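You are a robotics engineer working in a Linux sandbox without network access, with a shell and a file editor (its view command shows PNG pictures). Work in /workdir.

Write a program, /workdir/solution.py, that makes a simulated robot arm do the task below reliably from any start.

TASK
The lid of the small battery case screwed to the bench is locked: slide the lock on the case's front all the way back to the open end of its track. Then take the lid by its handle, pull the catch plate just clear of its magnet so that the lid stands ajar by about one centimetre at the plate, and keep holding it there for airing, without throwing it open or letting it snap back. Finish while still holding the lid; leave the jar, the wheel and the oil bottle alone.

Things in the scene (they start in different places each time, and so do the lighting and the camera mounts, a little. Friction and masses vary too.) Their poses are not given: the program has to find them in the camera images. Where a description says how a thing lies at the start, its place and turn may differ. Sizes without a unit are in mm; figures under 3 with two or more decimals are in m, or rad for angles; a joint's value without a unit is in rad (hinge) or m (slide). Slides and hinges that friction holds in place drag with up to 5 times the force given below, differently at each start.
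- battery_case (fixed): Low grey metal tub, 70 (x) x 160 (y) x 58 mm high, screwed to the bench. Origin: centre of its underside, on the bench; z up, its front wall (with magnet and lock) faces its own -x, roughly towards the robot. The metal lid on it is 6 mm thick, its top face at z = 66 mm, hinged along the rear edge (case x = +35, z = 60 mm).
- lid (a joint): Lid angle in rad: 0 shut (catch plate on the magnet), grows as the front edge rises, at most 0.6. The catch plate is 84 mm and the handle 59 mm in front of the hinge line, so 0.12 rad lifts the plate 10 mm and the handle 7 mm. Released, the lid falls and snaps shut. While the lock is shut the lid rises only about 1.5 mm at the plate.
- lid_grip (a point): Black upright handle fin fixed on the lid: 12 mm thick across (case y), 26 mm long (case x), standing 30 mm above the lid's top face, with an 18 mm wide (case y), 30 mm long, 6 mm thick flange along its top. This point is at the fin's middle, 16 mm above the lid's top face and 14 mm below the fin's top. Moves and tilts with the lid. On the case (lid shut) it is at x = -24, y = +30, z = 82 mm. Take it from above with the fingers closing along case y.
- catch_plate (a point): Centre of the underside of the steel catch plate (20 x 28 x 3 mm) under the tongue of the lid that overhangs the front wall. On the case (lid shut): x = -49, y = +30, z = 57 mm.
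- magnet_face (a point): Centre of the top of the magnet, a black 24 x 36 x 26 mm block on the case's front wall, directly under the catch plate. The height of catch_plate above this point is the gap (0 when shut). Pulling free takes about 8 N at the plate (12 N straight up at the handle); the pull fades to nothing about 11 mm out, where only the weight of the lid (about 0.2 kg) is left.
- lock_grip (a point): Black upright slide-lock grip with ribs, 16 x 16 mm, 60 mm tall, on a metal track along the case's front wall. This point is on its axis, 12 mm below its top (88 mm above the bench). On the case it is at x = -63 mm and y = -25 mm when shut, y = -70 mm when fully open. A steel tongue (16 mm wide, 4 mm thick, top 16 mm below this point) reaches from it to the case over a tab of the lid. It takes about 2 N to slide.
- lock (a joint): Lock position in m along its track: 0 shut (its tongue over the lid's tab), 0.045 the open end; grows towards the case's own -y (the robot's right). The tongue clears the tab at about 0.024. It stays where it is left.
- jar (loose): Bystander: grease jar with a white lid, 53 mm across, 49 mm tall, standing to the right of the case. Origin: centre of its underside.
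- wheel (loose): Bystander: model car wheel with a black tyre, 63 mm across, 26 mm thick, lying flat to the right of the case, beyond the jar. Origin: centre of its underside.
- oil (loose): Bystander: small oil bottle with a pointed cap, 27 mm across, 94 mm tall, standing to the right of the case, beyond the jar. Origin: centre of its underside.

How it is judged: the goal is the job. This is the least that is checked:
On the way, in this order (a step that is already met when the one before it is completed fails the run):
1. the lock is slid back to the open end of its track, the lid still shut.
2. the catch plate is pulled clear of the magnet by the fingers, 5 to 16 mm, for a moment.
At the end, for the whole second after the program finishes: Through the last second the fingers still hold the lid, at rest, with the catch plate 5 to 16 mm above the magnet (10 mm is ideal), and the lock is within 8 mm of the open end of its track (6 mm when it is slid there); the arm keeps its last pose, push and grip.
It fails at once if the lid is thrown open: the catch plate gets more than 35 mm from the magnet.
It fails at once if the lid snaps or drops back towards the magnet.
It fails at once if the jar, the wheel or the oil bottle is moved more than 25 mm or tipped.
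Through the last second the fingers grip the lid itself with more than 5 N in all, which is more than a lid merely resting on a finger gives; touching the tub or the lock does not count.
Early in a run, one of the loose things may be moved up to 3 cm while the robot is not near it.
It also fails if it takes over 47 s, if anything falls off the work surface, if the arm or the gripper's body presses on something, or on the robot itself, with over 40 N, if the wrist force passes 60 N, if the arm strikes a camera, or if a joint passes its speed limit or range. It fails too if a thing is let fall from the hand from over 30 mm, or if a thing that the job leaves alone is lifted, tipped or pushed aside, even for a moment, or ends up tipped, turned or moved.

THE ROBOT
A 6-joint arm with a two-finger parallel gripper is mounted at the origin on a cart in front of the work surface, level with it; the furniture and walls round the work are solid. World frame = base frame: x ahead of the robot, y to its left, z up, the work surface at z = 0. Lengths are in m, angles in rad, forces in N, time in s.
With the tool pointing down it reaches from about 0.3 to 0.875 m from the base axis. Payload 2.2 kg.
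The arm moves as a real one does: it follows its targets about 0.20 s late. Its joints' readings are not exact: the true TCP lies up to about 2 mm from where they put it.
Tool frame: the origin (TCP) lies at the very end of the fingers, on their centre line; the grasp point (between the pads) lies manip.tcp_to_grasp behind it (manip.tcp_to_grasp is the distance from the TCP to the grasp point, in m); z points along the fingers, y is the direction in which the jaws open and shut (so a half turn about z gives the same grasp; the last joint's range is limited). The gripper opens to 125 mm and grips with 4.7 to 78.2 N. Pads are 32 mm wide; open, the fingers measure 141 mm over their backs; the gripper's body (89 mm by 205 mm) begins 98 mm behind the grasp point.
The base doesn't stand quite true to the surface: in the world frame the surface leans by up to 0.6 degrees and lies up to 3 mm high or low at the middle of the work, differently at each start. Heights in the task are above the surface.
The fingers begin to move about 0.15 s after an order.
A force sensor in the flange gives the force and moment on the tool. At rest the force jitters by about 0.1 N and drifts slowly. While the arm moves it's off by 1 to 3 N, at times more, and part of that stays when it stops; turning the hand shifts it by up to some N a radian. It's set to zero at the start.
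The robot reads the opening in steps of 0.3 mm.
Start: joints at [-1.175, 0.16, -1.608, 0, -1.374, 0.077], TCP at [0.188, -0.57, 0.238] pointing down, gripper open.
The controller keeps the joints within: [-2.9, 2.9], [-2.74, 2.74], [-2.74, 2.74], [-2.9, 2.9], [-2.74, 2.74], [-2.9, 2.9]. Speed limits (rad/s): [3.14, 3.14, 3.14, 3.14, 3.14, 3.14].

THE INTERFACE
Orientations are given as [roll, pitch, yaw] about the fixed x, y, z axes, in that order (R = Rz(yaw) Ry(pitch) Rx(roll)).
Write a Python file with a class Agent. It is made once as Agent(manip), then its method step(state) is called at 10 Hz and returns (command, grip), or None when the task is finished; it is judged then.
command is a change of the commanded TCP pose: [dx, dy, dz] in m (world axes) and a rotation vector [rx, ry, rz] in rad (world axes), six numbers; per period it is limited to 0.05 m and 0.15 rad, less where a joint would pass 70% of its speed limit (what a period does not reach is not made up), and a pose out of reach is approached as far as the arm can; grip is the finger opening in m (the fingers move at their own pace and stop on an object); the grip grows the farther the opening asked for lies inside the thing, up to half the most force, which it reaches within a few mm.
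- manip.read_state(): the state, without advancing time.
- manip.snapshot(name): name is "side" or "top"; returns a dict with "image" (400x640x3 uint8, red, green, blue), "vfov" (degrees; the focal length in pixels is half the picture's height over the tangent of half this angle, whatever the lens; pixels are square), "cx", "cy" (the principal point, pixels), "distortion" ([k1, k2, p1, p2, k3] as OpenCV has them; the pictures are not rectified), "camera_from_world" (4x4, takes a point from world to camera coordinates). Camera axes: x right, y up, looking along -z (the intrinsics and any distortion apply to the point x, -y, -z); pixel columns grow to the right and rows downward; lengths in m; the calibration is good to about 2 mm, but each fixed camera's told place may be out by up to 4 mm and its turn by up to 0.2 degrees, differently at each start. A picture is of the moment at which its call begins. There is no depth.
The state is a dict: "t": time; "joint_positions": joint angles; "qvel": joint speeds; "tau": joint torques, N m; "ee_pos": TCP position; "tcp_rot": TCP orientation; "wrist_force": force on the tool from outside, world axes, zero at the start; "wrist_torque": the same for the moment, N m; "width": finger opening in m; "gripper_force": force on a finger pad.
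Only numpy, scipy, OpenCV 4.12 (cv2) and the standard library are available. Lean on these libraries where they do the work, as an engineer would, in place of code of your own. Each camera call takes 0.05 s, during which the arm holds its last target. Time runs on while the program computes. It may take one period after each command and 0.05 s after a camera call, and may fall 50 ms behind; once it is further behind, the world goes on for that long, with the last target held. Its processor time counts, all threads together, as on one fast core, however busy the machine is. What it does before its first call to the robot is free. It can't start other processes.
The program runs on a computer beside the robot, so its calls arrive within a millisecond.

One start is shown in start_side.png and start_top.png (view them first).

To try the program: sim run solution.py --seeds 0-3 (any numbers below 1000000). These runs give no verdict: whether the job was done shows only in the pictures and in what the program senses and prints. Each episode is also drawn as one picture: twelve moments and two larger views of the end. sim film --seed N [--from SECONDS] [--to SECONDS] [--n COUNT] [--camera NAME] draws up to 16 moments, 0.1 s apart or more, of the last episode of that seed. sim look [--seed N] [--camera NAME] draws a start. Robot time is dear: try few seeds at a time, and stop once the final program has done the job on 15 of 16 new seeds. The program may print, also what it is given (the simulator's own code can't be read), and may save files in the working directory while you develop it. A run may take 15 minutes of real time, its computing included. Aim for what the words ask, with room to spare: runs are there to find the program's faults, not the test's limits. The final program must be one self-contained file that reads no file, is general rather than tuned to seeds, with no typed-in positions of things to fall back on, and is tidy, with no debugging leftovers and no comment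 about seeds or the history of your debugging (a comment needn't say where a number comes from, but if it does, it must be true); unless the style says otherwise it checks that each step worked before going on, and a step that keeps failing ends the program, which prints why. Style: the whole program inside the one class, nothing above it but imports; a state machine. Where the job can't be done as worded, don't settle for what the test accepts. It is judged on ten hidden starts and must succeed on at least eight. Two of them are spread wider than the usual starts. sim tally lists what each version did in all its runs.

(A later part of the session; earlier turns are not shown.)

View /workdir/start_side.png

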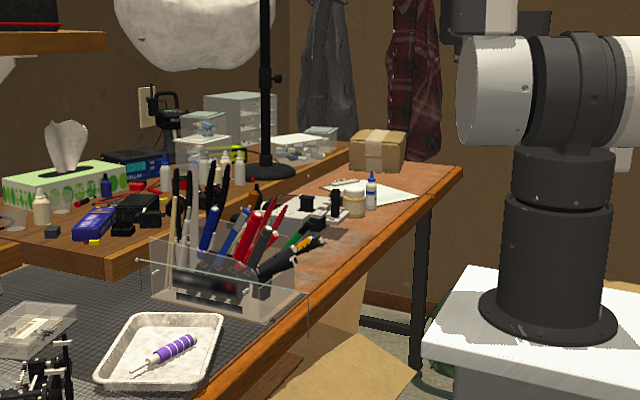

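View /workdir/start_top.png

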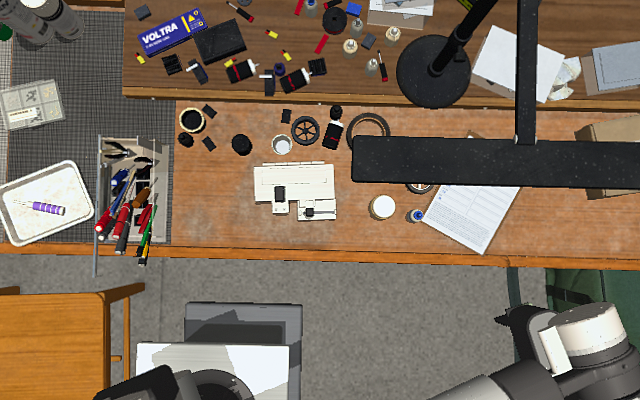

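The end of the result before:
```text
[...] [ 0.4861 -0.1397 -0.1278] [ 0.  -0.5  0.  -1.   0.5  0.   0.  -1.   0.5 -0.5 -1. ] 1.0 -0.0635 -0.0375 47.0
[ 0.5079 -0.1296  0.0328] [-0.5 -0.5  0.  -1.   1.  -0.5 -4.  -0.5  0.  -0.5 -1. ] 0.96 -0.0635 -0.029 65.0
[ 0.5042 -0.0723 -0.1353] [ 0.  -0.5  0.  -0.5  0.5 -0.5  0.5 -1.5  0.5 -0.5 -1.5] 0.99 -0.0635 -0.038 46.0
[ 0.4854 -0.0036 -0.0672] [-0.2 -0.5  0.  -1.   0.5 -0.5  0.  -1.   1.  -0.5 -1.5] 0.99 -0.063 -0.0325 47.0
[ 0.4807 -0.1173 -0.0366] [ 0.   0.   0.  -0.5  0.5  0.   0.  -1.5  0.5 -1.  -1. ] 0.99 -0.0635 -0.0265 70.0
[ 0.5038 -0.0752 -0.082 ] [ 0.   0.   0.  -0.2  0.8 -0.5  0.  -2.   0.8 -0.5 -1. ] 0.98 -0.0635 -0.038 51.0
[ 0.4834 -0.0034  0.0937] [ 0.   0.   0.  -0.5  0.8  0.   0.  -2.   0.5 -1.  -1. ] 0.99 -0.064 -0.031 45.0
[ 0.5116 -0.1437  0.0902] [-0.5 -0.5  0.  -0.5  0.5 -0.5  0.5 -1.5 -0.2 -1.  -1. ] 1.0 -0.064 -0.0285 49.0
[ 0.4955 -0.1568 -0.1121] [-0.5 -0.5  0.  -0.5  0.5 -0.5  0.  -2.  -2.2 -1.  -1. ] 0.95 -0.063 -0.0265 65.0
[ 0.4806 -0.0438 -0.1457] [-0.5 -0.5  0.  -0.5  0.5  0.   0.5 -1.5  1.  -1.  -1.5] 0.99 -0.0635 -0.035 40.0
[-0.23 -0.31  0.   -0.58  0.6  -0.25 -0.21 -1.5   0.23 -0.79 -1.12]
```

```bash
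cd /workdir; cat > solution.py <<'E'
import cv2
import numpy as np
from scipy import ndimage, optimize
from scipy.spatial.transform import Rotation


class Agent:
    """Slides the battery case's lock open, then holds its lid ajar.

    A state machine: each state is a generator that yields one command per
    period and returns the name of the next state. Units are m, rad, N and s.
    """

    PERIOD = 0.1
    MAX_TRIES = 3

    # The case, in its own frame.
    LID_Z = 0.066
    HINGE = np.array([0.035, 0.030, 0.060])
    HANDLE_X, HANDLE_Y, HANDLE_WIDTH = -0.024, 0.030, 0.018
    LOCK_X, LOCK_SHUT_Y, LOCK_OPEN_Y, LOCK_WIDTH = -0.063, -0.025, -0.070, 0.016
    PLATE_ARM = 0.084

    # Its look from above, in mm. Patches: x from, x to, y from, y to, brightness.
    PATCHES = [(-35, 35, -80, 80, 1), (-60, -35, 13, 47, 1), (-77, -35, -80, -4, 1),
               (-39, -9, 21, 39, -0.5), (-66, -60, -78, -17, 0)]
    # Outline: start point, end point, outward normal.
    EDGES = [((-30, 82, 66), (30, 82, 66), (0, 1, 0)),
             ((-30, -82, 66), (30, -82, 66), (0, -1, 0)),
             ((41, -55, 63), (41, 55, 63), (1, 0, 0)),
             ((-36.5, 53, 66), (-36.5, 77, 66), (-1, 0, 0)),
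             ((-61.5, 18, 66), (-61.5, 42, 66), (-1, 0, 0)),
             ((-78, -78, 40), (-78, -12, 40), (-1, 0, 0))]

    # Heights of the fingertips.
    TRAVEL_Z = 0.135
    LOCK_GRASP_Z = 0.081
    HANDLE_GRASP_Z = 0.076

    OPENING = 0.046
    GAP = 0.010

    def __init__(self, manip):
        self.manip = manip
        self.states = {
            "locate": self.locate,
            "reach_lock": self.reach_lock,
            "grip_lock": self.grip_lock,
            "slide_lock": self.slide_lock,
            "check_lock": self.check_lock,
            "reach_handle": self.reach_handle,
            "grip_handle": self.grip_handle,
            "lift_lid": self.lift_lid,
            "hold_lid": self.hold_lid,
        }
        self.state = "locate"
        self.action = self.locate()
        self.failures = dict.fromkeys(self.states, 0)
        self.sensed = None
        self.target_pos = self.target_rot = None
        self.grip = self.OPENING
        self.case_pos = self.case_rot = self.lock_y = None
        self.force_zero = np.zeros(3)
        self.shut_pos = None

    def step(self, state):
        self.sensed = state
        while True:
            try:
                return next(self.action), self.grip
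            except StopIteration as finished:
                self.state = finished.value
            if self.state in ("done", "failed"):
                return None
            self.action = self.states[self.state]()

    # ---- States ----

    def locate(self):
        view = self.manip.snapshot("top")
        found = self.find_case(view)
        self.lock_y = self.find_lock(view) if found else None
        yield from self.wait(2)
        if self.lock_y is None:
            return self.retry("the case and its lock are not to be seen", "locate")
        self.target_pos, self.target_rot = self.position(), self.orientation()
        return "reach_lock"

    def reach_lock(self):
        """Straddle the lock's grip with the jaws across the track."""
        hand = self.hand_rotation(-np.pi / 2)
        if not (yield from self.reach(self.LOCK_X, self.lock_y, self.LOCK_GRASP_Z, hand)):
            return self.retry("the fingers met something above the lock", "reach_lock")
        return "grip_lock"

    def grip_lock(self):
        if not (yield from self.clamp(self.LOCK_WIDTH)):
            yield from self.let_go()
            return self.retry("the lock is not between the fingers", "reach_lock")
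        self.shift_case([self.to_case(self.position())[0] - self.LOCK_X, 0, 0])
        return "slide_lock"

    def slide_lock(self):
        along, across = self.case_rot.apply([[0, -1, 0], [1, 0, 0]])
        start = self.position()
        stroke = self.lock_y - self.LOCK_OPEN_Y
        for _ in range(80):
            force = self.force()
            if -force @ along > 18:
                break
            sent = (self.target_pos - start) @ along
            if sent > stroke + 0.012:
                break
            pace = 0.002 if 0.003 < sent < stroke - 0.005 else 0.0006
            yield self.command(self.target_pos + pace * along + self.give(across))
        for _ in range(8):
            yield self.command(self.target_pos + self.give(along))
        yield from self.let_go()
        return "check_lock"

    def check_lock(self):
        yield from self.move(self.to_world([self.HANDLE_X, self.HANDLE_Y, self.TRAVEL_Z]))
        print("lock", self.find_lock(self.manip.snapshot("top")))
        return "reach_handle"

    def reach_handle(self):
        hand = self.hand_rotation(0)
        if not (yield from self.reach(self.HANDLE_X, self.HANDLE_Y, self.HANDLE_GRASP_Z, hand)):
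            return self.retry("the fingers met something above the handle", "reach_handle")
        return "grip_handle"

    def grip_handle(self):
        if not (yield from self.clamp(self.HANDLE_WIDTH)):
            yield from self.let_go()
            return self.retry("the handle is not between the fingers", "reach_handle")
        return "lift_lid"

    def lift_lid(self):
        self.shut_pos = self.position()
        pos, rot = self.target_pos, self.target_rot
        radius = self.shut_pos - self.to_world(self.HINGE)
        axis = self.case_rot.apply([0, 1, 0])
        for angle in np.linspace(0, self.GAP / self.PLATE_ARM, 35):
            turn = Rotation.from_rotvec(angle * axis)
            yield self.command(pos + turn.apply(radius) - radius, turn * rot)
            if np.linalg.norm(self.force()) > 35:
                return "failed"
        return "hold_lid"

    def hold_lid(self):
        yield from self.wait(15)
        return "done"

    def retry(self, reason, state):
        """Count a failure of the present state and say which state comes next."""
        self.failures[self.state] += 1
        if self.failures[self.state] >= self.MAX_TRIES:
            return self.give_up(reason)
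        print(f"{self.state}: {reason}; trying again")
        return state

    def give_up(self, reason):
        print(f"{self.state}: {reason}; giving up")
        return "failed"

    # ---- Motion ----

    def command(self, pos, rot=None):
        """The command that takes the arm's target to the given pose."""
        rot = self.target_rot if rot is None else rot
        change = np.r_[pos - self.target_pos, (rot * self.target_rot.inv()).as_rotvec()]
        self.target_pos, self.target_rot = pos, rot
        return change

    @staticmethod
    def wait(periods):
        for _ in range(periods):
            yield np.zeros(6)

    def move(self, pos, rot=None, speed=0.2, max_force=np.inf):
        """Move smoothly in a straight line; False if a contact cut the move short."""
        from_pos, from_rot = self.target_pos, self.target_rot
        turn = np.zeros(3) if rot is None else (rot * from_rot.inv()).as_rotvec()
        seconds = max(np.linalg.norm(pos - from_pos) / speed, np.linalg.norm(turn) / 0.85, 0.3)
        phases = np.linspace(0, np.pi, int(np.ceil(seconds / self.PERIOD)) + 1)[1:]
        for share in np.r_[(1 - np.cos(phases)) / 2, np.ones(4)]:
            yield self.command(from_pos + share * (pos - from_pos),
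                               Rotation.from_rotvec(share * turn) * from_rot)
            if np.linalg.norm(self.force()) > max_force:
                return False
        return True

    def reach(self, x, y, z, hand):
        """Come down on a point of the case; go back up and give False on contact."""
        above = self.to_world([x, y, self.TRAVEL_Z])
        yield from self.move(above, hand)
        self.target_pos, self.target_rot = self.position(), self.orientation()
        yield from self.move(self.to_world([x, y, 0.110]), hand, speed=0.06)
        self.zero_force()
        if (yield from self.move(self.to_world([x, y, z]), speed=0.025, max_force=8)):
            return True
        yield from self.move(above, speed=0.08)
        return False

    def give(self, axis):
        """A small step along an axis that yields to the force on the hand."""
        push = self.force() @ axis
        excess = push - np.clip(push, -0.7, 0.7)
        return axis * np.clip(excess * 3e-5, -0.001, 0.001)

    def clamp(self, width):
        """Close gently on a fixed part, centring the hand on it by feel, then squeeze."""
        jaws = self.target_rot.apply([0, 1, 0])
        self.zero_force()
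        self.grip = width + 0.020
        for _ in range(70):
            if abs(self.force() @ jaws) < 3:
                self.grip -= 0.001
            yield self.command(self.target_pos + self.give(jaws))
            if self.grip < width - 0.008:
                break
        for _ in range(5):
            yield self.command(self.target_pos + self.give(jaws))
        return self.holds(width)

    def let_go(self):
        self.grip = self.OPENING
        yield from self.wait(6)
        yield from self.move(np.r_[self.target_pos[:2], self.TRAVEL_Z], speed=0.08)

    # ---- Sensing and frames ----

    def position(self):
        return np.array(self.sensed["ee_pos"])

    def orientation(self):
        return Rotation.from_euler("xyz", self.sensed["tcp_rot"])

    def force(self):
        return self.sensed["wrist_force"] - self.force_zero

    def zero_force(self):
        self.force_zero = np.array(self.sensed["wrist_force"])

    def holds(self, width):
        return abs(self.sensed["width"] - width) < 0.007 and self.sensed["gripper_force"] > 10

    def to_world(self, points):
        return np.asarray(points) @ self.case_rot.as_matrix().T + self.case_pos

    def to_case(self, point):
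        return self.case_rot.inv().apply(point - self.case_pos)

    def shift_case(self, offset):
        self.case_pos = self.to_world(offset)

    def hand_rotation(self, yaw):
        """The tool pointing down, turned by yaw from the case's x axis."""
        return self.case_rot * Rotation.from_euler("xyz", [np.pi, 0, yaw])

    # ---- Vision ----

    @staticmethod
    def whiteness(view, points):
        """The picture's weakest colour channel at world points: high on bare metal."""
        image, pose = view["image"], np.asarray(view["camera_from_world"])
        seen = points @ pose[:3, :3].T + pose[:3, 3]
        x, y = -seen[..., 0] / seen[..., 2], seen[..., 1] / seen[..., 2]
        k1, k2, p1, p2, k3 = view["distortion"]
        r2 = x * x + y * y
        scale = 1 + r2 * (k1 + r2 * (k2 + r2 * k3)) + 2 * (p1 * y + p2 * x)
        focal = image.shape[0] / 2 / np.tan(np.radians(view["vfov"]) / 2)
        pixels = [view["cy"] + focal * (y * scale + p1 * r2),
                  view["cx"] + focal * (x * scale + p2 * r2)]
        return ndimage.map_coordinates(image.min(axis=2), pixels, np.float32, order=1)

    def find_case(self, view):
        """Set the case's pose from the top picture; False if it does not fit well."""
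        if self.match_case(view) < 0.55:
            return False
        for _ in range(3):
            fitting = self.fit_outline(view)
        return fitting > 0.6

    def match_case(self, view):
        """Rough pose by template matching in a plan view; gives the correlation."""
        cell, half = 0.003, 36
        x, y = np.mgrid[0.2:0.85:cell, -0.55:0.4:cell]
        plan = self.whiteness(view, np.dstack([x, y, np.full_like(x, self.LID_Z)]))
        u, v = np.mgrid[-half:half + 1, -half:half + 1] * cell * 1000
        template = np.zeros(u.shape, np.float32)
        for x0, x1, y0, y1, brightness in self.PATCHES:
            template[(x0 <= u) & (u <= x1) & (y0 <= v) & (v <= y1)] = brightness
        matches = []
        for degrees in range(-48, 49, 3):
            turned = ndimage.rotate(template, degrees, reshape=False, order=1)
            scores = cv2.matchTemplate(plan, turned, cv2.TM_CCOEFF_NORMED)
            _, score, _, (column, row) = cv2.minMaxLoc(scores)
            matches.append((score, degrees, (row + half, column + half)))
        score, degrees, centre = max(matches)
        self.case_pos = np.array([x[centre], y[centre], 0])
        self.case_rot = Rotation.from_euler("z", degrees, degrees=True)
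        return score

    def fit_outline(self, view):
        """Move the pose onto the nearest edges; gives the share of the outline that fits."""
        points = np.vstack([np.linspace(a, b, int(np.linalg.norm(np.subtract(a, b)) / 2))
                            for a, b in ((p + n, q + n) for p, q, n in self.EDGES)])
        points, normals = points[:, :3] / 1000, points[:, 3:]
        steps = np.linspace(-0.006, 0.006, 25)
        profiles = self.whiteness(
            view, self.to_world(points[:, None] + normals[:, None] * steps[:, None]))
        offsets = steps[ndimage.gaussian_filter1d(profiles, 2, order=1).argmin(axis=1)]
        jacobian = np.c_[normals[:, :2], np.cross(points, normals)[:, 2]]
        fit = optimize.least_squares(lambda change: jacobian @ change - offsets, np.zeros(3),
                                     loss="cauchy", f_scale=0.001)
        self.shift_case([fit.x[0], fit.x[1], 0])
        self.case_rot = self.case_rot * Rotation.from_euler("z", fit.x[2])
        return np.mean(np.abs(fit.fun) < 0.002)

    def find_lock(self, view):
        """Case y of the lock's black grip on its bright track, or None if it is not seen."""
        ys = np.arange(self.LOCK_OPEN_Y - 0.003, self.LOCK_SHUT_Y + 0.003, 0.0005)
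        square = np.linspace(-0.5, 0.5, 13) * self.LOCK_WIDTH
        y, dx, dy = np.meshgrid(ys, square, square, indexing="ij")
        points = np.stack([self.LOCK_X + dx, y + dy, np.full_like(y, 0.08)], axis=-1)
        shade = self.whiteness(view, self.to_world(points)).mean(axis=(1, 2))
        return ys[shade.argmin()] if shade.min() < 0.65 * shade.max() else None
E
cat > dbg_tail.py <<'E'

import pickle
Base=Agent
class Agent(Base):
    def __init__(s,m):
        super().__init__(m); s.log=[]; s.pics=[]
    def step(s,st):
        old=s.state
        r=super().step(st)
        s.log.append(dict(st,state=s.state,tp=s.target_pos,grip=s.grip,cp=s.case_pos,cr=s.case_rot.as_matrix(),f0=s.force_zero,lock_y=s.lock_y))
        if (old!=s.state and s.state in('reach_handle','lift_lid')) or r is None or len(s.log)==1:
            s.pics.append((s.state,{n:s.manip.snapshot(n) for n in('top','side')}))
        if r is None:
            pickle.dump((s.log,s.pics),open('data/last.pkl','wb')); print('end',s.state,st['t'])
        return r
E
cat > go.sh <<'E'
cat solution.py dbg_tail.py > dbg.py
for i in "$@"; do sim run dbg.py --seeds $i; mv data/last.pkl data/r$i.pkl; done
E
cat > show.py <<'E'
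import pickle,sys,numpy as np
np.set_printoptions(suppress=True,linewidth=200,formatter={'float':lambda x:'%6.1f'%x})
L,P=pickle.load(open(f'data/r{sys.argv[1]}.pkl','rb'))
for l in L:
    if l['tp'] is None or (len(sys.argv)>2 and l['state'] not in sys.argv[2:]): continue
    R=l['cr'];cp=L[3]['cp']
    print('%5.2f %-12s'%(l['t'],l['state']),(l['tp']-cp)@R*1e3,(l['ee_pos']-cp)@R*1e3,'F',(l['wrist_force']-l['f0'])@R,'g %.1f %.1f %.1f'%(l['grip']*1e3,l['width']*1e3,l['gripper_force']),'p %.3f'%l['tcp_rot'][1],(l['wrist_torque']@R)*10)
E
bash go.sh 0; python3 show.py 0 | cut -c1-150 > o.txt; head -150 o.txt
```

```bash
cd /workdir; tail -n +151 o.txt
```

```text
seed 0: stopped at 47.00 s: out of time (47.0 s)
  peaks (forces smoothed over 0.04 s; joint_speed as a share of its limit): {'wrist_N': 20.73, 'joint_speed': 0.28}
  printed:
    grip_lock: the lock is not between the fingers; trying again
    grip_lock: the lock is not between the fingers; trying again
    lock None
seed 0 drawn, picture: /workdir/pics/film_13_0.png
1 run
mv: cannot stat 'data/last.pkl': No such file or directory
Traceback (most recent call last):
  File "/workdir/show.py", line 3, in <module>
    L,P=pickle.load(open(f'data/r{sys.argv[1]}.pkl','rb'))
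                    ~~~~^^^^^^^^^^^^^^^^^^^^^^^^^^^^^^^^^
FileNotFoundError: [Errno 2] No such file or directory: 'data/r0.pkl'
```

View /workdir/pics/film_13_0.png

```bash
cd /workdir; python3 - <<'E'
t=open('dbg_tail.py').read()
t=t.replace("        s.log.append(dict(","        s.f=getattr(s,'f',None) or open('data/last.pkl','wb')\n        s.log.append(dict(")
t=t.replace("            s.pics.append((s.state,{n:s.manip.snapshot(n) for n in('top','side')}))","            s.log[-1]['pics']={n:s.manip.snapshot(n) for n in('top','side')}\n        pickle.dump(s.log[-1],s.f); s.f.flush()")
t=t.replace("pickle.dump((s.log,s.pics),open('data/last.pkl','wb')); ","")
open('dbg_tail.py','w').write(t)
open('ld.py','w').write('''import pickle
def load(i):
    f=open(f'data/r{i}.pkl','rb');L=[]
    while True:
        try: L.append(pickle.load(f))
        except Exception: return L
''')
t=open('show.py').read().replace("L,P=pickle.load(open(f'data/r{sys.argv[1]}.pkl','rb'))","from ld import load\nL=load(sys.argv[1])");open('show.py','w').write(t)
E
sed -i 's/MAX_TRIES = 3/MAX_TRIES = 1/' solution.py; bash go.sh 0; python3 show.py 0 | cut -c1-150 > o.txt; head -170 o.txt
```

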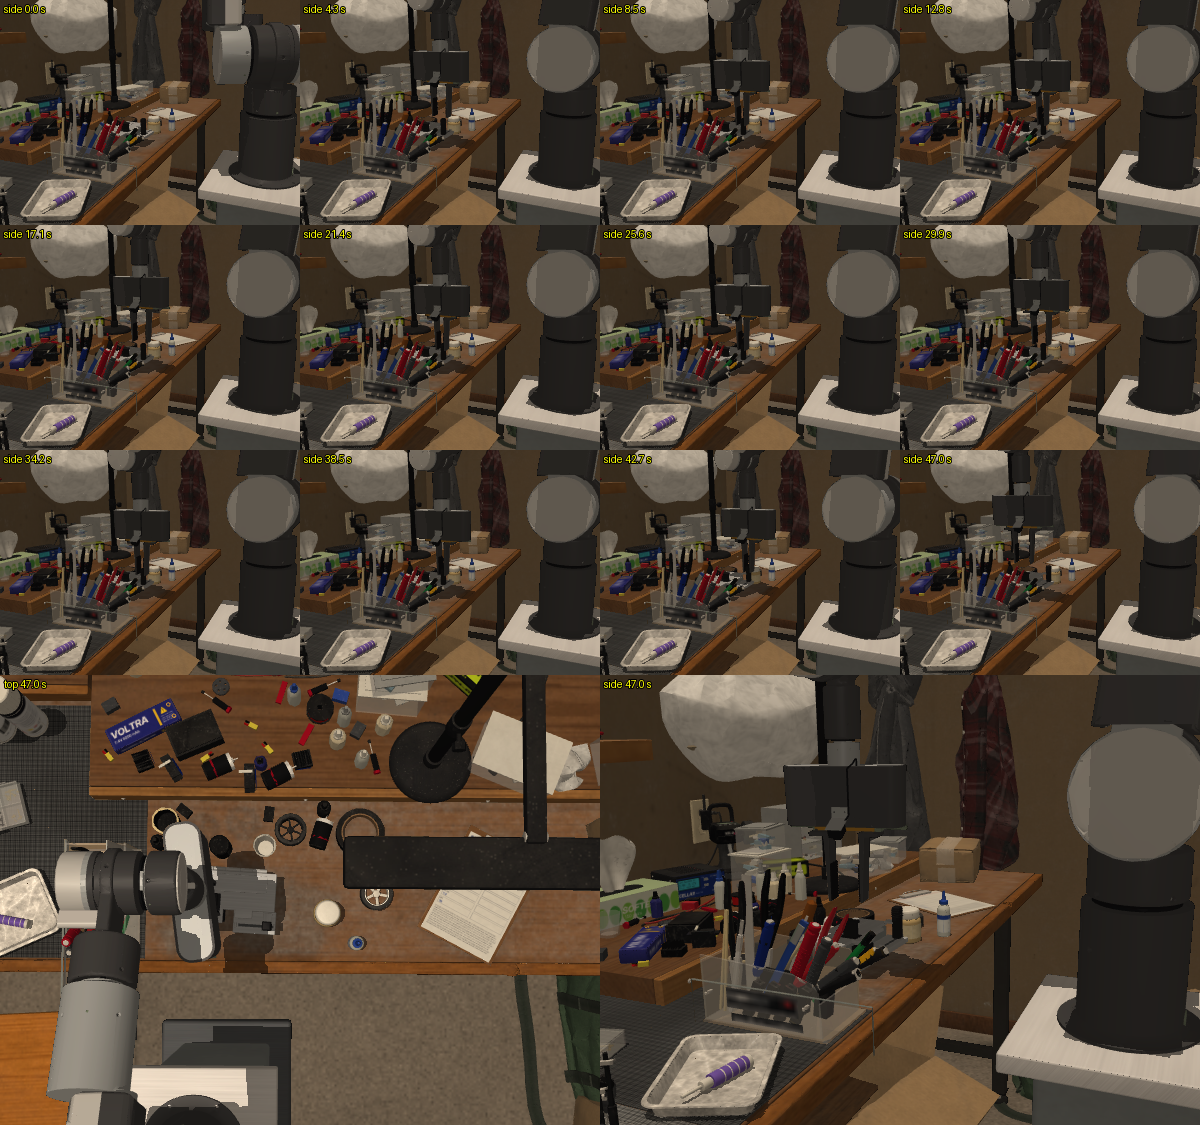

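```text
seed 0: ran (16.65 s)
  peaks (forces smoothed over 0.04 s; joint_speed as a share of its limit): {'wrist_N': 7.23, 'joint_speed': 0.28}
  printed:
    grip_lock: the lock is not between the fingers; giving up
    end failed 15.25
seed 0 drawn, picture: /workdir/pics/film_14_0.png
1 run
 0.35 reach_lock   [-274.8 -505.9  232.5] [-275.5 -507.5  232.8] F [  -0.1   -0.2    0.1] g 46.0 118.9 0.0 p 0.010 [  -0.3   -0.1   -0.1]
 0.45 reach_lock   [-272.7 -501.1  231.5] [-275.5 -507.5  232.8] F [  -0.0   -0.6    0.0] g 46.0 95.3 0.0 p 0.010 [  -0.1   -0.1   -0.0]
 0.55 reach_lock   [-269.1 -493.1  229.9] [-275.5 -507.6  233.6] F [  -0.7   -0.7   -0.9] g 46.0 68.0 0.0 p 0.009 [  -0.6    0.5    0.0]
 0.65 reach_lock   [-264.2 -482.1  227.6] [-273.8 -507.2  235.8] F [  -0.4   -0.4    0.5] g 46.0 49.2 0.0 p 0.004 [  -0.8    0.4   -0.1]
 0.75 reach_lock   [-258.1 -468.3  224.8] [-270.8 -502.8  235.9] F [  -1.1   -0.8    0.2] g 46.0 46.3 0.0 p 0.001 [  -0.4    0.4    0.1]
 0.85 reach_lock   [-250.7 -451.7  221.4] [-266.7 -494.5  234.4] F [   0.0   -1.5    0.3] g 46.0 46.0 0.0 p 0.001 [  -0.6    0.1   -0.0]
 0.95 reach_lock   [-242.2 -432.6  217.5] [-261.3 -483.4  232.5] F [  -0.8   -1.7   -0.4] g 46.0 46.0 0.0 p -0.000 [  -0.7    0.6    0.0]
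 1.05 reach_lock   [-232.7 -411.3  213.1] [-254.8 -469.4  229.9] F [  -0.4   -0.6   -0.2] g 46.0 46.0 0.0 p -0.001 [  -0.3    0.4   -0.1]
 1.15 reach_lock   [-222.4 -388.1  208.4] [-247.2 -452.8  226.7] F [   0.3   -0.8   -0.4] g 46.0 46.0 0.0 p -0.001 [  -0.6    0.3   -0.1]
 1.25 reach_lock   [-211.4 -363.3  203.3] [-238.5 -433.7  223.1] F [  -0.5   -1.1    0.3] g 46.0 46.0 0.0 p -0.002 [  -0.5    0.2   -0.0]
 1.35 reach_lock   [-199.8 -337.2  198.0] [-228.9 -412.5  218.9] F [  -0.6   -0.3   -1.5] g 46.0 46.0 0.0 p -0.003 [  -0.3    0.3   -0.0]
 1.45 reach_lock   [-187.7 -310.2  192.4] [-218.4 -389.4  214.4] F [   0.1   -1.8   -0.5] g 46.0 46.0 0.0 p -0.004 [  -0.2    0.1   -0.2]
 1.55 reach_lock   [-175.5 -282.6  186.8] [-207.2 -364.7  209.5] F [   0.0    0.3   -0.3] g 46.0 46.0 0.0 p -0.004 [  -0.1    0.1   -0.1]
 1.65 reach_lock   [-163.1 -254.9  181.1] [-195.5 -338.8  204.3] F [   1.2    0.8   -0.0] g 46.0 46.0 0.0 p -0.005 [   0.3    0.0   -0.2]
 1.75 reach_lock   [-150.8 -227.3  175.4] [-183.4 -312.1  199.0] F [   0.4    0.7   -1.3] g 46.0 46.0 0.0 p -0.006 [   0.0    0.1   -0.1]
 1.85 reach_lock   [-138.8 -200.3  169.9] [-171.2 -284.8  193.4] F [   1.7   -0.8   -0.8] g 46.0 46.0 0.0 p -0.007 [   0.1   -0.2    0.1]
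 1.95 reach_lock   [-127.2 -174.2  164.5] [-158.9 -257.3  187.8] F [   2.4    0.2   -1.2] g 46.0 46.0 0.0 p -0.007 [   0.3   -0.1    0.1]
 2.05 reach_lock   [-116.1 -149.4  159.5] [-146.7 -230.0  182.2] F [   2.7   -0.4   -0.2] g 46.0 46.0 0.0 p -0.008 [   0.1   -0.3   -0.1]
 2.15 reach_lock   [-105.8 -126.2  154.7] [-134.9 -203.4  176.7] F [   0.4    0.6   -0.9] g 46.0 46.0 0.0 p -0.008 [   0.4   -0.1    0.0]
 2.25 reach_lock   [ -96.3 -104.9  150.3] [-123.6 -177.7  171.4] F [   1.6   -0.6    0.7] g 46.0 46.0 0.0 p -0.008 [   0.3   -0.1   -0.0]
 2.35 reach_lock   [ -87.9  -85.9  146.4] [-112.8 -153.2  166.4] F [   1.9   -0.9   -1.3] g 46.0 46.0 0.0 p -0.009 [   0.1   -0.6    0.0]
 2.45 reach_lock   [ -80.5  -69.3  143.0] [-102.8 -130.3  162.1] F [   1.2    0.6   -0.6] g 46.0 46.0 0.0 p -0.009 [   0.4   -0.1    0.1]
 2.55 reach_lock   [ -74.3  -55.4  140.2] [ -93.4 -109.5  158.2] F [   2.0   -0.6   -0.4] g 46.0 46.0 0.0 p -0.010 [   0.4   -0.5   -0.1]
 2.65 reach_lock   [ -69.4  -44.4  138.0] [ -85.3  -90.7  154.3] F [   2.4   -0.5   -0.6] g 46.0 46.0 0.0 p -0.010 [   0.4   -0.3   -0.1]
 2.75 reach_lock   [ -65.9  -36.4  136.3] [ -78.7  -74.3  150.6] F [   2.5    0.1   -0.8] g 46.0 46.0 0.0 p -0.010 [   0.2   -0.7   -0.0]
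 2.85 reach_lock   [ -63.7  -31.6  135.3] [ -74.2  -60.5  146.7] F [   2.1   -1.5   -0.4] g 46.0 46.0 0.0 p -0.009 [   0.3   -0.5   -0.1]
 2.95 reach_lock   [ -63.0  -30.0  135.0] [ -69.8  -49.7  144.3] F [   2.8   -0.1    0.4] g 46.0 46.0 0.0 p -0.009 [   0.3   -1.0    0.1]
 3.05 reach_lock   [ -63.0  -30.0  135.0] [ -66.2  -42.3  142.8] F [   3.2   -0.6   -0.4] g 46.0 46.0 0.0 p -0.010 [   0.4   -1.1    0.0]
 3.15 reach_lock   [ -63.0  -30.0  135.0] [ -63.8  -38.2  141.7] F [   2.6   -1.1   -1.2] g 46.0 46.0 0.0 p -0.010 [   0.1   -0.7    0.1]
 3.25 reach_lock   [ -63.0  -30.0  135.0] [ -62.7  -36.4  141.1] F [   2.4   -1.3    0.1] g 46.0 46.0 0.0 p -0.010 [   0.1   -0.7   -0.0]
 3.35 reach_lock   [ -63.0  -30.0  135.0] [ -62.2  -35.9  140.9] F [   1.9   -1.3    0.1] g 46.0 46.0 0.0 p -0.010 [   0.0   -0.5   -0.3]
 3.45 reach_lock   [ -62.0  -35.2  138.7] [ -61.9  -35.6  140.8] F [   1.6   -1.2   -0.1] g 46.0 46.0 0.0 p -0.010 [  -0.2   -0.1    0.0]
 3.55 reach_lock   [ -62.2  -34.2  133.1] [ -61.7  -35.5  140.7] F [   1.4   -1.0    0.0] g 46.0 46.0 0.0 p -0.010 [   0.2   -0.1   -0.1]
 3.65 reach_lock   [ -62.5  -32.8  125.4] [ -61.0  -35.3  140.2] F [   1.2   -1.0   -0.5] g 46.0 46.0 0.0 p -0.010 [  -0.2   -0.0   -0.2]
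 3.75 reach_lock   [ -62.7  -31.4  117.7] [ -59.5  -35.2  138.1] F [   2.2   -0.7   -0.2] g 46.0 46.0 0.0 p -0.011 [   0.1   -0.6    0.0]
 3.85 reach_lock   [ -62.9  -30.4  112.1] [ -60.7  -33.8  131.7] F [   2.2   -1.2    0.6] g 46.0 46.0 0.0 p -0.008 [  -0.1   -0.2    0.1]
 3.95 reach_lock   [ -63.0  -30.0  110.0] [ -61.9  -32.3  124.1] F [   1.7   -0.4   -0.4] g 46.0 46.0 0.0 p -0.005 [  -0.0   -0.2   -0.1]
 4.05 reach_lock   [ -63.0  -30.0  110.0] [ -62.6  -31.0  117.5] F [   2.1   -0.1   -0.6] g 46.0 46.0 0.0 p -0.003 [   0.2   -0.5    0.1]
 4.15 reach_lock   [ -63.0  -30.0  110.0] [ -63.0  -30.2  113.1] F [   2.3   -0.4   -0.4] g 46.0 46.0 0.0 p -0.001 [  -0.0   -0.4    0.0]
 4.25 reach_lock   [ -63.0  -30.0  110.0] [ -62.8  -29.8  111.3] F [   2.9   -0.7    0.0] g 46.0 46.0 0.0 p -0.001 [   0.0   -0.6    0.1]
 4.35 reach_lock   [ -63.0  -30.0  110.0] [ -62.5  -29.6  110.7] F [   2.4   -1.0   -0.8] g 46.0 46.0 0.0 p -0.000 [  -0.1   -0.7    0.1]
 4.45 reach_lock   [ -63.0  -30.0  109.5] [ -62.4  -29.6  110.4] F [   0.0    0.0    0.0] g 46.0 46.0 0.0 p -0.000 [  -0.2   -0.5   -0.0]
 4.55 reach_lock   [ -63.0  -30.0  108.1] [ -62.5  -29.5  110.2] F [   0.1   -0.0    0.5] g 46.0 46.0 0.0 p -0.000 [  -0.2   -0.5   -0.1]
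 4.65 reach_lock   [ -63.0  -30.0  105.8] [ -62.5  -29.5  109.9] F [  -0.1   -0.1    0.4] g 46.0 46.0 0.0 p -0.000 [  -0.2   -0.5   -0.0]
 4.75 reach_lock   [ -63.0  -30.0  102.8] [ -62.5  -29.5  109.0] F [  -0.3   -0.6    0.9] g 46.0 46.0 0.0 p -0.000 [  -0.1   -0.5   -0.1]
 4.85 reach_lock   [ -63.0  -30.0   99.3] [ -62.5  -29.5  107.3] F [  -0.1   -0.7    0.6] g 46.0 46.0 0.0 p -0.000 [  -0.1   -0.5   -0.2]
 4.95 reach_lock   [ -63.0  -30.0   95.5] [ -62.6  -29.5  104.9] F [  -0.2    0.3    0.3] g 46.0 46.0 0.0 p 0.000 [  -0.2   -0.5   -0.0]
 5.05 reach_lock   [ -63.0  -30.0   91.7] [ -62.6  -29.5  101.9] F [  -0.2   -0.3    0.9] g 46.0 46.0 0.0 p 0.000 [  -0.3   -0.5    0.0]
 5.15 reach_lock   [ -63.0  -30.0   88.3] [ -62.7  -29.5   98.4] F [  -1.3   -0.7    0.5] g 46.0 46.0 0.0 p 0.000 [  -0.4   -0.4   -0.1]
 5.25 reach_lock   [ -63.0  -30.0   85.2] [ -62.7  -29.4   94.8] F [  -0.5   -1.3    1.1] g 46.0 46.0 0.0 p 0.000 [  -0.3   -0.6   -0.1]
 5.35 reach_lock   [ -63.0  -30.0   82.9] [ -62.8  -29.4   91.2] F [  -0.2    0.4    1.1] g 46.0 46.0 0.0 p 0.000 [  -0.1   -0.4   -0.0]
 5.45 reach_lock   [ -63.0  -30.0   81.5] [ -62.8  -29.4   88.0] F [  -0.3   -0.5    1.1] g 46.0 46.0 0.0 p 0.000 [  -0.3   -0.7   -0.1]
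 5.55 reach_lock   [ -63.0  -30.0   81.0] [ -62.8  -29.5   85.2] F [  -0.0   -0.0    1.2] g 46.0 46.0 0.0 p 0.000 [  -0.3   -0.5    0.1]
 5.65 reach_lock   [ -63.0  -30.0   81.0] [ -62.8  -29.5   83.1] F [  -0.8   -0.0    0.8] g 46.0 46.0 0.0 p 0.000 [  -0.0   -0.4    0.1]
 5.75 reach_lock   [ -63.0  -30.0   81.0] [ -62.8  -29.4   81.9] F [   0.2   -0.4    0.7] g 46.0 46.0 0.0 p 0.000 [  -0.0   -0.7   -0.3]
 5.85 reach_lock   [ -63.0  -30.0   81.0] [ -62.7  -29.5   81.4] F [  -0.1    0.1    0.5] g 46.0 46.0 0.0 p 0.000 [  -0.0   -0.7   -0.1]
 5.95 reach_lock   [ -63.0  -30.0   81.0] [ -62.6  -29.5   81.2] F [   0.2   -0.1    0.6] g 46.0 46.0 0.0 p 0.000 [  -0.1   -0.6    0.1]
 6.05 grip_lock    [ -63.0  -30.0   81.0] [ -62.6  -29.5   81.1] F [   0.0    0.0    0.0] g 35.0 46.0 0.0 p 0.000 [  -0.1   -0.5    0.1]
 6.15 grip_lock    [ -63.0  -30.0   81.0] [ -62.6  -29.5   81.0] F [   0.3    0.2   -0.3] g 34.0 46.0 0.0 p 0.000 [  -0.1   -0.7    0.1]
 6.25 grip_lock    [ -63.0  -30.0   81.0] [ -62.7  -29.5   80.9] F [   0.1    0.2   -0.2] g 33.0 40.5 0.0 p 0.000 [  -0.2   -0.6    0.1]
 6.35 grip_lock    [ -63.0  -30.0   81.0] [ -62.7  -29.5   80.9] F [   0.2    0.3   -0.1] g 32.0 35.0 0.0 p 0.000 [  -0.0   -0.6   -0.1]
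 6.45 grip_lock    [ -63.0  -30.0   81.0] [ -62.7  -29.5   80.9] F [   0.1    0.3   -0.2] g 31.0 33.4 0.0 p 0.000 [   0.0   -0.6    0.1]
 6.55 grip_lock    [ -63.0  -30.0   81.0] [ -62.7  -29.5   80.9] F [   0.2    0.2   -0.1] g 30.0 32.4 0.0 p 0.000 [  -0.2   -0.6   -0.0]
 6.65 grip_lock    [ -63.0  -30.0   81.0] [ -62.7  -29.5   80.9] F [   0.1    0.2   -0.4] g 29.0 31.4 0.0 p 0.000 [  -0.3   -0.7    0.3]
 6.75 grip_lock    [ -63.0  -30.0   81.0] [ -62.7  -29.5   80.9] F [   0.3    0.4    0.1] g 28.0 30.5 0.0 p 0.000 [  -0.2   -0.6   -0.2]
 6.85 grip_lock    [ -63.0  -30.0   81.0] [ -62.7  -29.5   80.9] F [   0.3    0.2   -0.1] g 27.0 29.5 0.0 p 0.000 [  -0.2   -0.6   -0.0]
 6.95 grip_lock    [ -63.0  -30.0   81.0] [ -62.7  -29.5   80.9] F [   0.1    0.4   -0.1] g 26.0 28.5 0.0 p 0.000 [   0.1   -0.6    0.0]
 7.05 grip_lock    [ -63.0  -30.0   81.0] [ -62.7  -29.5   80.9] F [   0.2    0.2   -0.1] g 25.0 27.5 0.0 p 0.000 [  -0.1   -0.7    0.0]
 7.15 grip_lock    [ -63.0  -30.0   81.0] [ -62.9  -29.5   80.9] F [  -0.6    0.3    0.1] g 24.0 26.2 0.2 p 0.000 [   0.0    0.7    0.0]
 7.25 grip_lock    [ -63.0  -30.0   81.0] [ -63.3  -29.5   80.8] F [  -1.6    0.1    0.7] g 23.0 25.3 0.8 p 0.000 [  -0.2    4.0    0.0]
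 7.35 grip_lock    [ -63.1  -30.0   81.0] [ -63.7  -29.5   80.8] F [  -2.7    0.1    2.8] g 22.0 24.3 1.5 p 0.000 [  -0.3    7.8   -0.1]
 7.45 grip_lock    [ -63.2  -30.0   81.0] [ -64.2  -29.5   80.7] F [  -3.6   -0.4    3.1] g 22.0 23.3 1.9 p 0.000 [  -0.7    9.8   -0.3]
 7.55 grip_lock    [ -63.3  -30.0   81.0] [ -64.7  -29.5   80.6] F [  -4.0    0.0    4.3] g 22.0 22.4 2.2 p 0.000 [  -0.5   11.4   -0.0]
 7.65 grip_lock    [ -63.4  -30.0   81.0] [ -64.8  -29.5   80.6] F [  -4.0   -0.1    4.3] g 22.0 22.0 2.4 p 0.000 [  -0.7   12.1   -0.3]
 7.75 grip_lock    [ -63.5  -30.0   81.0] [ -64.8  -29.5   80.6] F [  -4.1    0.2    4.3] g 22.0 22.0 2.5 p 0.000 [  -0.7   12.3   -0.3]
 7.85 grip_lock    [ -63.6  -30.0   81.0] [ -64.8  -29.5   80.6] F [  -4.0    0.1    4.5] g 22.0 22.0 2.5 p 0.000 [  -0.6   12.3   -0.4]
 7.95 grip_lock    [ -63.6  -30.0   81.0] [ -64.9  -29.5   80.3] F [  -3.0    0.1    3.0] g 22.0 22.0 2.0 p 0.000 [  -1.0    9.5   -0.4]
 8.05 grip_lock    [ -63.7  -30.0   81.0] [ -64.9  -29.5   80.3] F [  -3.5    0.1    3.5] g 22.0 22.0 2.2 p 0.000 [  -1.2   10.9   -0.1]
 8.15 grip_lock    [ -63.8  -30.0   81.0] [ -64.8  -29.5   80.3] F [  -4.1    0.0    3.3] g 22.0 22.0 2.5 p 0.000 [  -1.4   12.2    0.0]
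 8.25 grip_lock    [ -63.9  -30.0   81.0] [ -64.8  -29.5   80.3] F [  -4.3   -0.5    3.0] g 22.0 22.0 2.5 p 0.000 [  -1.8   12.6   -0.2]
 8.35 grip_lock    [ -64.0  -30.0   81.0] [ -64.8  -29.4   80.3] F [  -4.3   -0.7    2.8] g 22.0 22.0 2.5 p 0.000 [  -2.1   12.3   -0.1]
 8.45 grip_lock    [ -64.1  -30.0   81.0] [ -64.8  -29.4   80.3] F [  -4.1   -0.4    2.7] g 22.0 22.0 2.4 p 0.000 [  -2.1   12.1   -0.2]
 8.55 grip_lock    [ -64.3  -30.0   81.0] [ -64.8  -29.4   80.3] F [  -4.3   -0.5    1.9] g 22.0 22.0 2.5 p 0.000 [  -2.3   12.1   -0.2]
 8.65 grip_lock    [ -64.4  -30.0   81.0] [ -64.8  -29.4   80.3] F [  -4.0   -0.8    1.7] g 22.0 22.0 2.4 p 0.000 [  -2.2   12.0   -0.2]
 8.75 grip_lock    [ -64.5  -30.0   81.0] [ -64.8  -29.4   80.3] F [  -4.2   -0.6    1.1] g 22.0 22.0 2.4 p 0.000 [  -2.3   12.1   -0.2]
 8.85 grip_lock    [ -64.6  -30.0   81.0] [ -64.8  -29.4   80.3] F [  -4.1   -0.6    0.7] g 22.0 22.0 2.4 p 0.000 [  -2.4   11.9   -0.2]
 8.95 grip_lock    [ -64.7  -30.0   81.0] [ -64.8  -29.4   80.4] F [  -4.4   -0.7    0.1] g 22.0 22.0 2.4 p 0.000 [  -2.5   11.9   -0.4]
 9.05 grip_lock    [ -64.8  -30.0   81.0] [ -64.8  -29.4   80.4] F [  -4.2   -1.3   -0.7] g 22.0 22.0 2.4 p 0.000 [  -3.3   11.5   -0.0]
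 9.15 grip_lock    [ -64.9  -30.0   81.0] [ -64.8  -29.4   80.4] F [  -4.1   -1.3   -1.1] g 22.0 22.0 2.3 p 0.000 [  -3.3   11.3   -0.1]
 9.25 grip_lock    [ -65.0  -30.0   81.0] [ -64.8  -29.4   80.4] F [  -4.1   -1.3   -1.9] g 22.0 22.0 2.2 p 0.000 [  -3.6   10.7   -0.2]
 9.35 grip_lock    [ -65.1  -30.0   81.0] [ -64.8  -29.4   80.4] F [  -3.6   -1.4   -2.9] g 22.0 22.0 2.1 p 0.000 [  -3.7   10.2   -0.2]
 9.45 grip_lock    [ -65.1  -30.0   81.0] [ -64.8  -29.4   80.5] F [  -3.5   -1.5   -3.9] g 22.0 22.0 2.0 p 0.000 [  -3.9    9.4   -0.1]
 9.55 grip_lock    [ -65.2  -30.0   81.0] [ -64.8  -29.3   80.6] F [  -3.6   -1.3   -3.9] g 22.0 22.0 2.1 p 0.000 [  -3.3    9.8   -0.1]
 9.65 grip_lock    [ -65.3  -30.0   81.0] [ -64.8  -29.3   80.6] F [  -3.8   -1.6   -3.9] g 22.0 22.0 2.1 p 0.000 [  -3.2    9.8   -0.2]
 9.75 grip_lock    [ -65.4  -30.0   81.0] [ -64.8  -29.3   80.7] F [  -3.9   -1.6   -4.1] g 22.0 22.0 2.1 p 0.000 [  -2.9    9.9   -0.1]
 9.85 grip_lock    [ -65.5  -30.0   81.0] [ -64.8  -29.2   80.8] F [  -3.5   -1.3   -3.8] g 22.0 22.0 2.1 p 0.000 [  -2.6    9.8   -0.2]
 9.95 grip_lock    [ -65.6  -30.0   81.0] [ -64.8  -29.2   80.8] F [  -3.7   -1.3   -3.6] g 22.0 22.0 2.1 p 0.000 [  -2.2    9.5   -0.2]
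10.05 grip_lock    [ -65.7  -30.0   81.0] [ -64.8  -29.2   80.9] F [  -3.8   -1.4   -4.0] g 22.0 22.0 2.0 p 0.000 [  -2.3    9.6   -0.2]
10.15 grip_lock    [ -65.8  -30.0   81.0] [ -64.8  -29.2   80.9] F [  -3.4   -1.3   -4.0] g 22.0 22.0 1.9 p 0.000 [  -2.3    8.7   -0.2]
10.25 grip_lock    [ -65.9  -30.0   81.0] [ -64.8  -29.2   81.0] F [  -3.7   -1.3   -3.3] g 22.0 22.0 1.9 p 0.000 [  -2.2    8.9   -0.1]
10.35 grip_lock    [ -65.9  -30.0   81.0] [ -64.8  -29.2   81.0] F [  -3.2   -1.5   -3.7] g 22.0 22.0 1.8 p 0.000 [  -2.0    8.3   -0.3]
10.45 grip_lock    [ -66.0  -30.0   81.0] [ -64.8  -29.2   81.0] F [  -3.2   -1.0   -3.4] g 22.0 22.0 1.8 p 0.000 [  -1.8    8.1   -0.1]
10.55 grip_lock    [ -66.1  -30.0   81.0] [ -64.8  -29.2   81.0] F [  -2.8   -0.9   -3.3] g 21.0 22.0 1.6 p 0.000 [  -1.5    7.5   -0.3]
10.65 grip_lock    [ -66.1  -30.0   81.0] [ -64.9  -29.2   81.1] F [  -2.5   -0.8   -2.6] g 20.0 22.0 1.5 p 0.000 [  -1.4    6.6   -0.2]
10.75 grip_lock    [ -66.2  -30.0   81.0] [ -65.2  -29.2   81.1] F [  -3.3   -1.0   -1.6] g 20.0 21.4 1.5 p 0.000 [  -1.3    7.3   -0.1]
10.85 grip_lock    [ -66.3  -30.0   81.0] [ -65.7  -29.2   81.1] F [  -3.9   -0.9   -0.7] g 20.0 20.4 1.7 p 0.000 [  -1.5    8.8   -0.2]
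10.95 grip_lock    [ -66.4  -30.0   81.0] [ -65.8  -29.2   81.1] F [  -3.6   -0.4   -0.7] g 20.0 20.1 1.9 p 0.000 [  -0.8    9.1   -0.1]
11.05 grip_lock    [ -66.5  -30.0   81.0] [ -65.9  -29.2   81.1] F [  -3.4   -0.2   -0.5] g 20.0 20.1 1.8 p 0.000 [  -0.9    8.5   -0.3]
11.15 grip_lock    [ -66.5  -30.0   81.0] [ -65.9  -29.2   81.1] F [  -3.3   -0.2   -0.7] g 20.0 20.1 1.7 p 0.000 [  -0.6    8.1   -0.2]
11.25 grip_lock    [ -66.6  -30.0   81.0] [ -65.9  -29.2   81.1] F [  -3.1   -0.3   -0.6] g 20.0 20.1 1.6 p 0.000 [  -0.3    7.6   -0.2]
11.35 grip_lock    [ -66.7  -30.0   81.0] [ -65.9  -29.2   81.1] F [  -3.0   -0.1   -0.5] g 20.0 20.1 1.4 p 0.000 [  -0.1    7.0   -0.3]
11.45 grip_lock    [ -66.8  -30.0   81.0] [ -65.9  -29.2   81.1] F [  -2.9   -0.1   -0.4] g 19.0 20.1 1.3 p 0.000 [  -0.3    6.4   -0.4]
11.55 grip_lock    [ -66.8  -30.0   81.0] [ -65.9  -29.2   81.1] F [  -2.3    0.1   -0.2] g 18.0 20.1 1.2 p 0.000 [  -0.1    5.7   -0.2]
11.65 grip_lock    [ -66.9  -30.0   81.0] [ -66.2  -29.3   81.0] F [  -3.3    0.1    1.3] g 18.0 19.4 1.5 p 0.000 [   0.2    7.5   -0.2]
11.75 grip_lock    [ -67.0  -30.0   81.0] [ -66.7  -29.3   81.0] F [  -4.0   -0.1    2.4] g 18.0 18.5 2.0 p 0.000 [   1.2   10.5   -0.4]
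11.85 grip_lock    [ -67.1  -30.0   81.0] [ -66.8  -29.3   81.0] F [  -4.3    0.7    2.7] g 18.0 18.1 2.3 p 0.000 [   2.0   11.6   -0.3]
11.95 grip_lock    [ -67.2  -30.0   81.0] [ -66.8  -29.3   81.0] F [  -3.8    0.9    2.5] g 18.0 18.1 2.2 p 0.000 [   2.4   10.8   -0.5]
12.05 grip_lock    [ -67.3  -30.0   81.0] [ -66.8  -29.3   81.0] F [  -3.8    1.0    2.6] g 18.0 18.1 2.1 p 0.000 [   2.6   10.3   -0.3]
12.15 grip_lock    [ -67.4  -30.0   81.0] [ -66.9  -29.3   81.0] F [  -3.3    1.1    2.6] g 18.0 18.1 1.9 p 0.000 [   2.7    9.6   -0.3]
12.25 grip_lock    [ -67.4  -30.0   81.0] [ -66.9  -29.3   81.0] F [  -3.1    1.3    2.6] g 18.0 18.1 1.8 p 0.000 [   2.9    9.0   -0.4]
12.35 grip_lock    [ -67.5  -30.0   81.0] [ -66.9  -29.3   81.0] F [  -2.9    1.3    2.5] g 17.0 18.1 1.7 p 0.000 [   3.1    8.3   -0.4]
12.45 grip_lock    [ -67.6  -30.0   81.0] [ -66.9  -29.3   81.0] F [  -2.9    1.4    2.6] g 16.0 18.1 1.6 p 0.000 [   3.4    7.6   -0.3]
12.55 grip_lock    [ -67.6  -30.0   81.0] [ -67.2  -29.4   81.0] F [  -3.4    1.6    3.3] g 16.0 17.5 1.8 p 0.000 [   3.7    9.1   -0.3]
12.65 grip_lock    [ -67.7  -30.0   81.0] [ -67.6  -29.4   80.9] F [  -4.4    1.7    4.0] g 16.0 16.5 2.3 p 0.000 [   3.6   11.8   -0.3]
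12.75 grip_lock    [ -67.9  -30.0   81.0] [ -67.8  -29.4   80.9] F [  -4.8    1.6    4.4] g 16.0 16.2 3.4 p 0.000 [   3.4   12.6   -0.6]
12.85 grip_lock    [ -68.0  -30.0   81.0] [ -67.8  -29.4   80.9] F [  -4.4    1.7    4.0] g 16.0 16.2 4.1 p 0.000 [   3.4   12.3   -0.4]
12.95 grip_lock    [ -68.1  -30.0   81.0] [ -67.8  -29.4   80.9] F [  -4.1    1.6    3.6] g 16.0 16.2 4.0 p 0.000 [   3.3   11.2   -0.5]
13.05 grip_lock    [ -68.2  -30.0   81.0] [ -67.8  -29.4   80.9] F [  -3.6    1.5    3.5] g 16.0 16.2 4.0 p 0.000 [   3.2   10.6   -0.6]
13.15 grip_lock    [ -68.2  -30.0   81.0] [ -67.9  -29.4   80.9] F [  -3.2    1.5    3.2] g 16.0 16.2 4.0 p 0.000 [   3.1    9.8   -0.5]
13.25 grip_lock    [ -68.3  -30.0   81.0] [ -67.9  -29.4   80.9] F [  -3.4    1.6    3.2] g 16.0 16.2 4.0 p 0.000 [   3.7    9.8   -0.8]
13.35 grip_lock    [ -68.4  -30.0   81.0] [ -67.9  -29.4   80.9] F [  -3.4    1.8    3.2] g 16.0 16.2 4.0 p 0.000 [   4.3    9.5   -0.5]
13.45 grip_lock    [ -68.5  -30.0   81.0] [ -67.9  -29.4   80.9] F [  -3.6    2.0    3.1] g 16.0 16.2 4.0 p 0.000 [   4.4    9.3   -0.6]
13.55 grip_lock    [ -68.5  -30.0   81.0] [ -67.9  -29.4   80.9] F [  -3.3    1.9    2.8] g 46.0 16.2 4.0 p 0.000 [   4.2    8.8   -0.6]
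13.65 grip_lock    [ -68.5  -30.0   81.0] [ -67.9  -29.4   80.9] F [  -3.0    1.9    2.5] g 46.0 16.2 4.0 p 0.000 [   4.2    8.1   -0.4]
13.75 grip_lock    [ -68.5  -30.0   81.0] [ -66.2  -29.9   80.9] F [   1.3    0.3   -0.6] g 46.0 22.0 0.0 p -0.001 [  -0.3   -1.7   -0.0]
13.85 grip_lock    [ -68.5  -30.0   81.0] [ -66.0  -30.0   81.1] F [   0.1    0.7    0.0] g 46.0 41.5 0.0 p -0.001 [   0.2   -0.7   -0.1]
13.95 grip_lock    [ -68.5  -30.0   81.0] [ -66.2  -30.0   81.2] F [  -0.8    0.9    0.4] g 46.0 45.4 0.0 p -0.001 [   0.2   -0.3   -0.0]
14.05 grip_lock    [ -68.5  -30.0   81.0] [ -67.1  -30.0   81.0] F [  -0.7    1.0   -0.4] g 46.0 46.0 0.0 p -0.001 [   0.4   -0.3    0.2]
14.15 grip_lock    [ -68.5  -30.0   83.7] [ -67.3  -30.0   81.1] F [  -0.3    0.9    0.0] g 46.0 46.0 0.0 p -0.001 [   0.1   -0.5    0.1]
14.25 grip_lock    [ -68.5  -30.0   91.2] [ -67.8  -29.9   81.0] F [  -0.3    0.5   -0.1] g 46.0 46.0 0.0 p -0.001 [   0.1   -0.4   -0.0]
14.35 grip_lock    [ -68.5  -30.0  102.0] [ -68.8  -29.7   81.8] F [   0.3    0.3   -0.6] g 46.0 46.0 0.0 p -0.000 [  -0.1   -0.9   -0.0]
14.45 grip_lock    [ -68.5  -30.0  114.0] [ -70.7  -29.4   84.9] F [  -0.7   -0.0   -1.8] g 46.0 46.0 0.0 p 0.000 [  -0.1    0.0   -0.1]
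14.55 grip_lock    [ -68.5  -30.0  124.8] [ -69.6  -29.5   93.3] F [  -0.4   -0.1   -1.3] g 46.0 46.0 0.0 p 0.000 [  -0.3   -0.3   -0.2]
14.65 grip_lock    [ -68.5  -30.0  132.3] [ -68.4  -29.5  104.2] F [  -0.0    0.0   -1.0] g 46.0 46.0 0.0 p -0.000 [  -0.0   -0.5   -0.0]
14.75 grip_lock    [ -68.5  -30.0  135.0] [ -67.8  -29.6  115.2] F [  -0.2   -0.4   -0.5] g 46.0 46.0 0.0 p -0.000 [  -0.2   -0.3    0.1]
14.85 grip_lock    [ -68.5  -30.0  135.0] [ -67.5  -29.6  124.6] F [  -0.4   -0.2   -0.5] g 46.0 46.0 0.0 p -0.000 [  -0.1   -0.3   -0.0]
14.95 grip_lock    [ -68.5  -30.0  135.0] [ -67.5  -29.6  130.5] F [  -0.3    0.1   -0.3] g 46.0 46.0 0.0 p -0.000 [  -0.2   -0.5    0.0]
15.05 grip_lock    [ -68.5  -30.0  135.0] [ -68.0  -29.6  133.0] F [  -0.4   -0.3    0.3] g 46.0 46.0 0.0 p -0.000 [  -0.2   -0.4    0.2]
15.15 grip_lock    [ -68.5  -30.0  135.0] [ -68.5  -29.5  133.7] F [  -1.2   -0.1   -0.3] g 46.0 46.0 0.0 p 0.000 [  -0.2   -0.5   -0.2]
15.25 failed       [ -68.5  -30.0  135.0] [ -68.6  -29.5  134.1] F [  -0.5   -0.1    0.0] g 46.0 46.0 0.0 p 0.000 [  -0.3   -0.3   -0.1]
```

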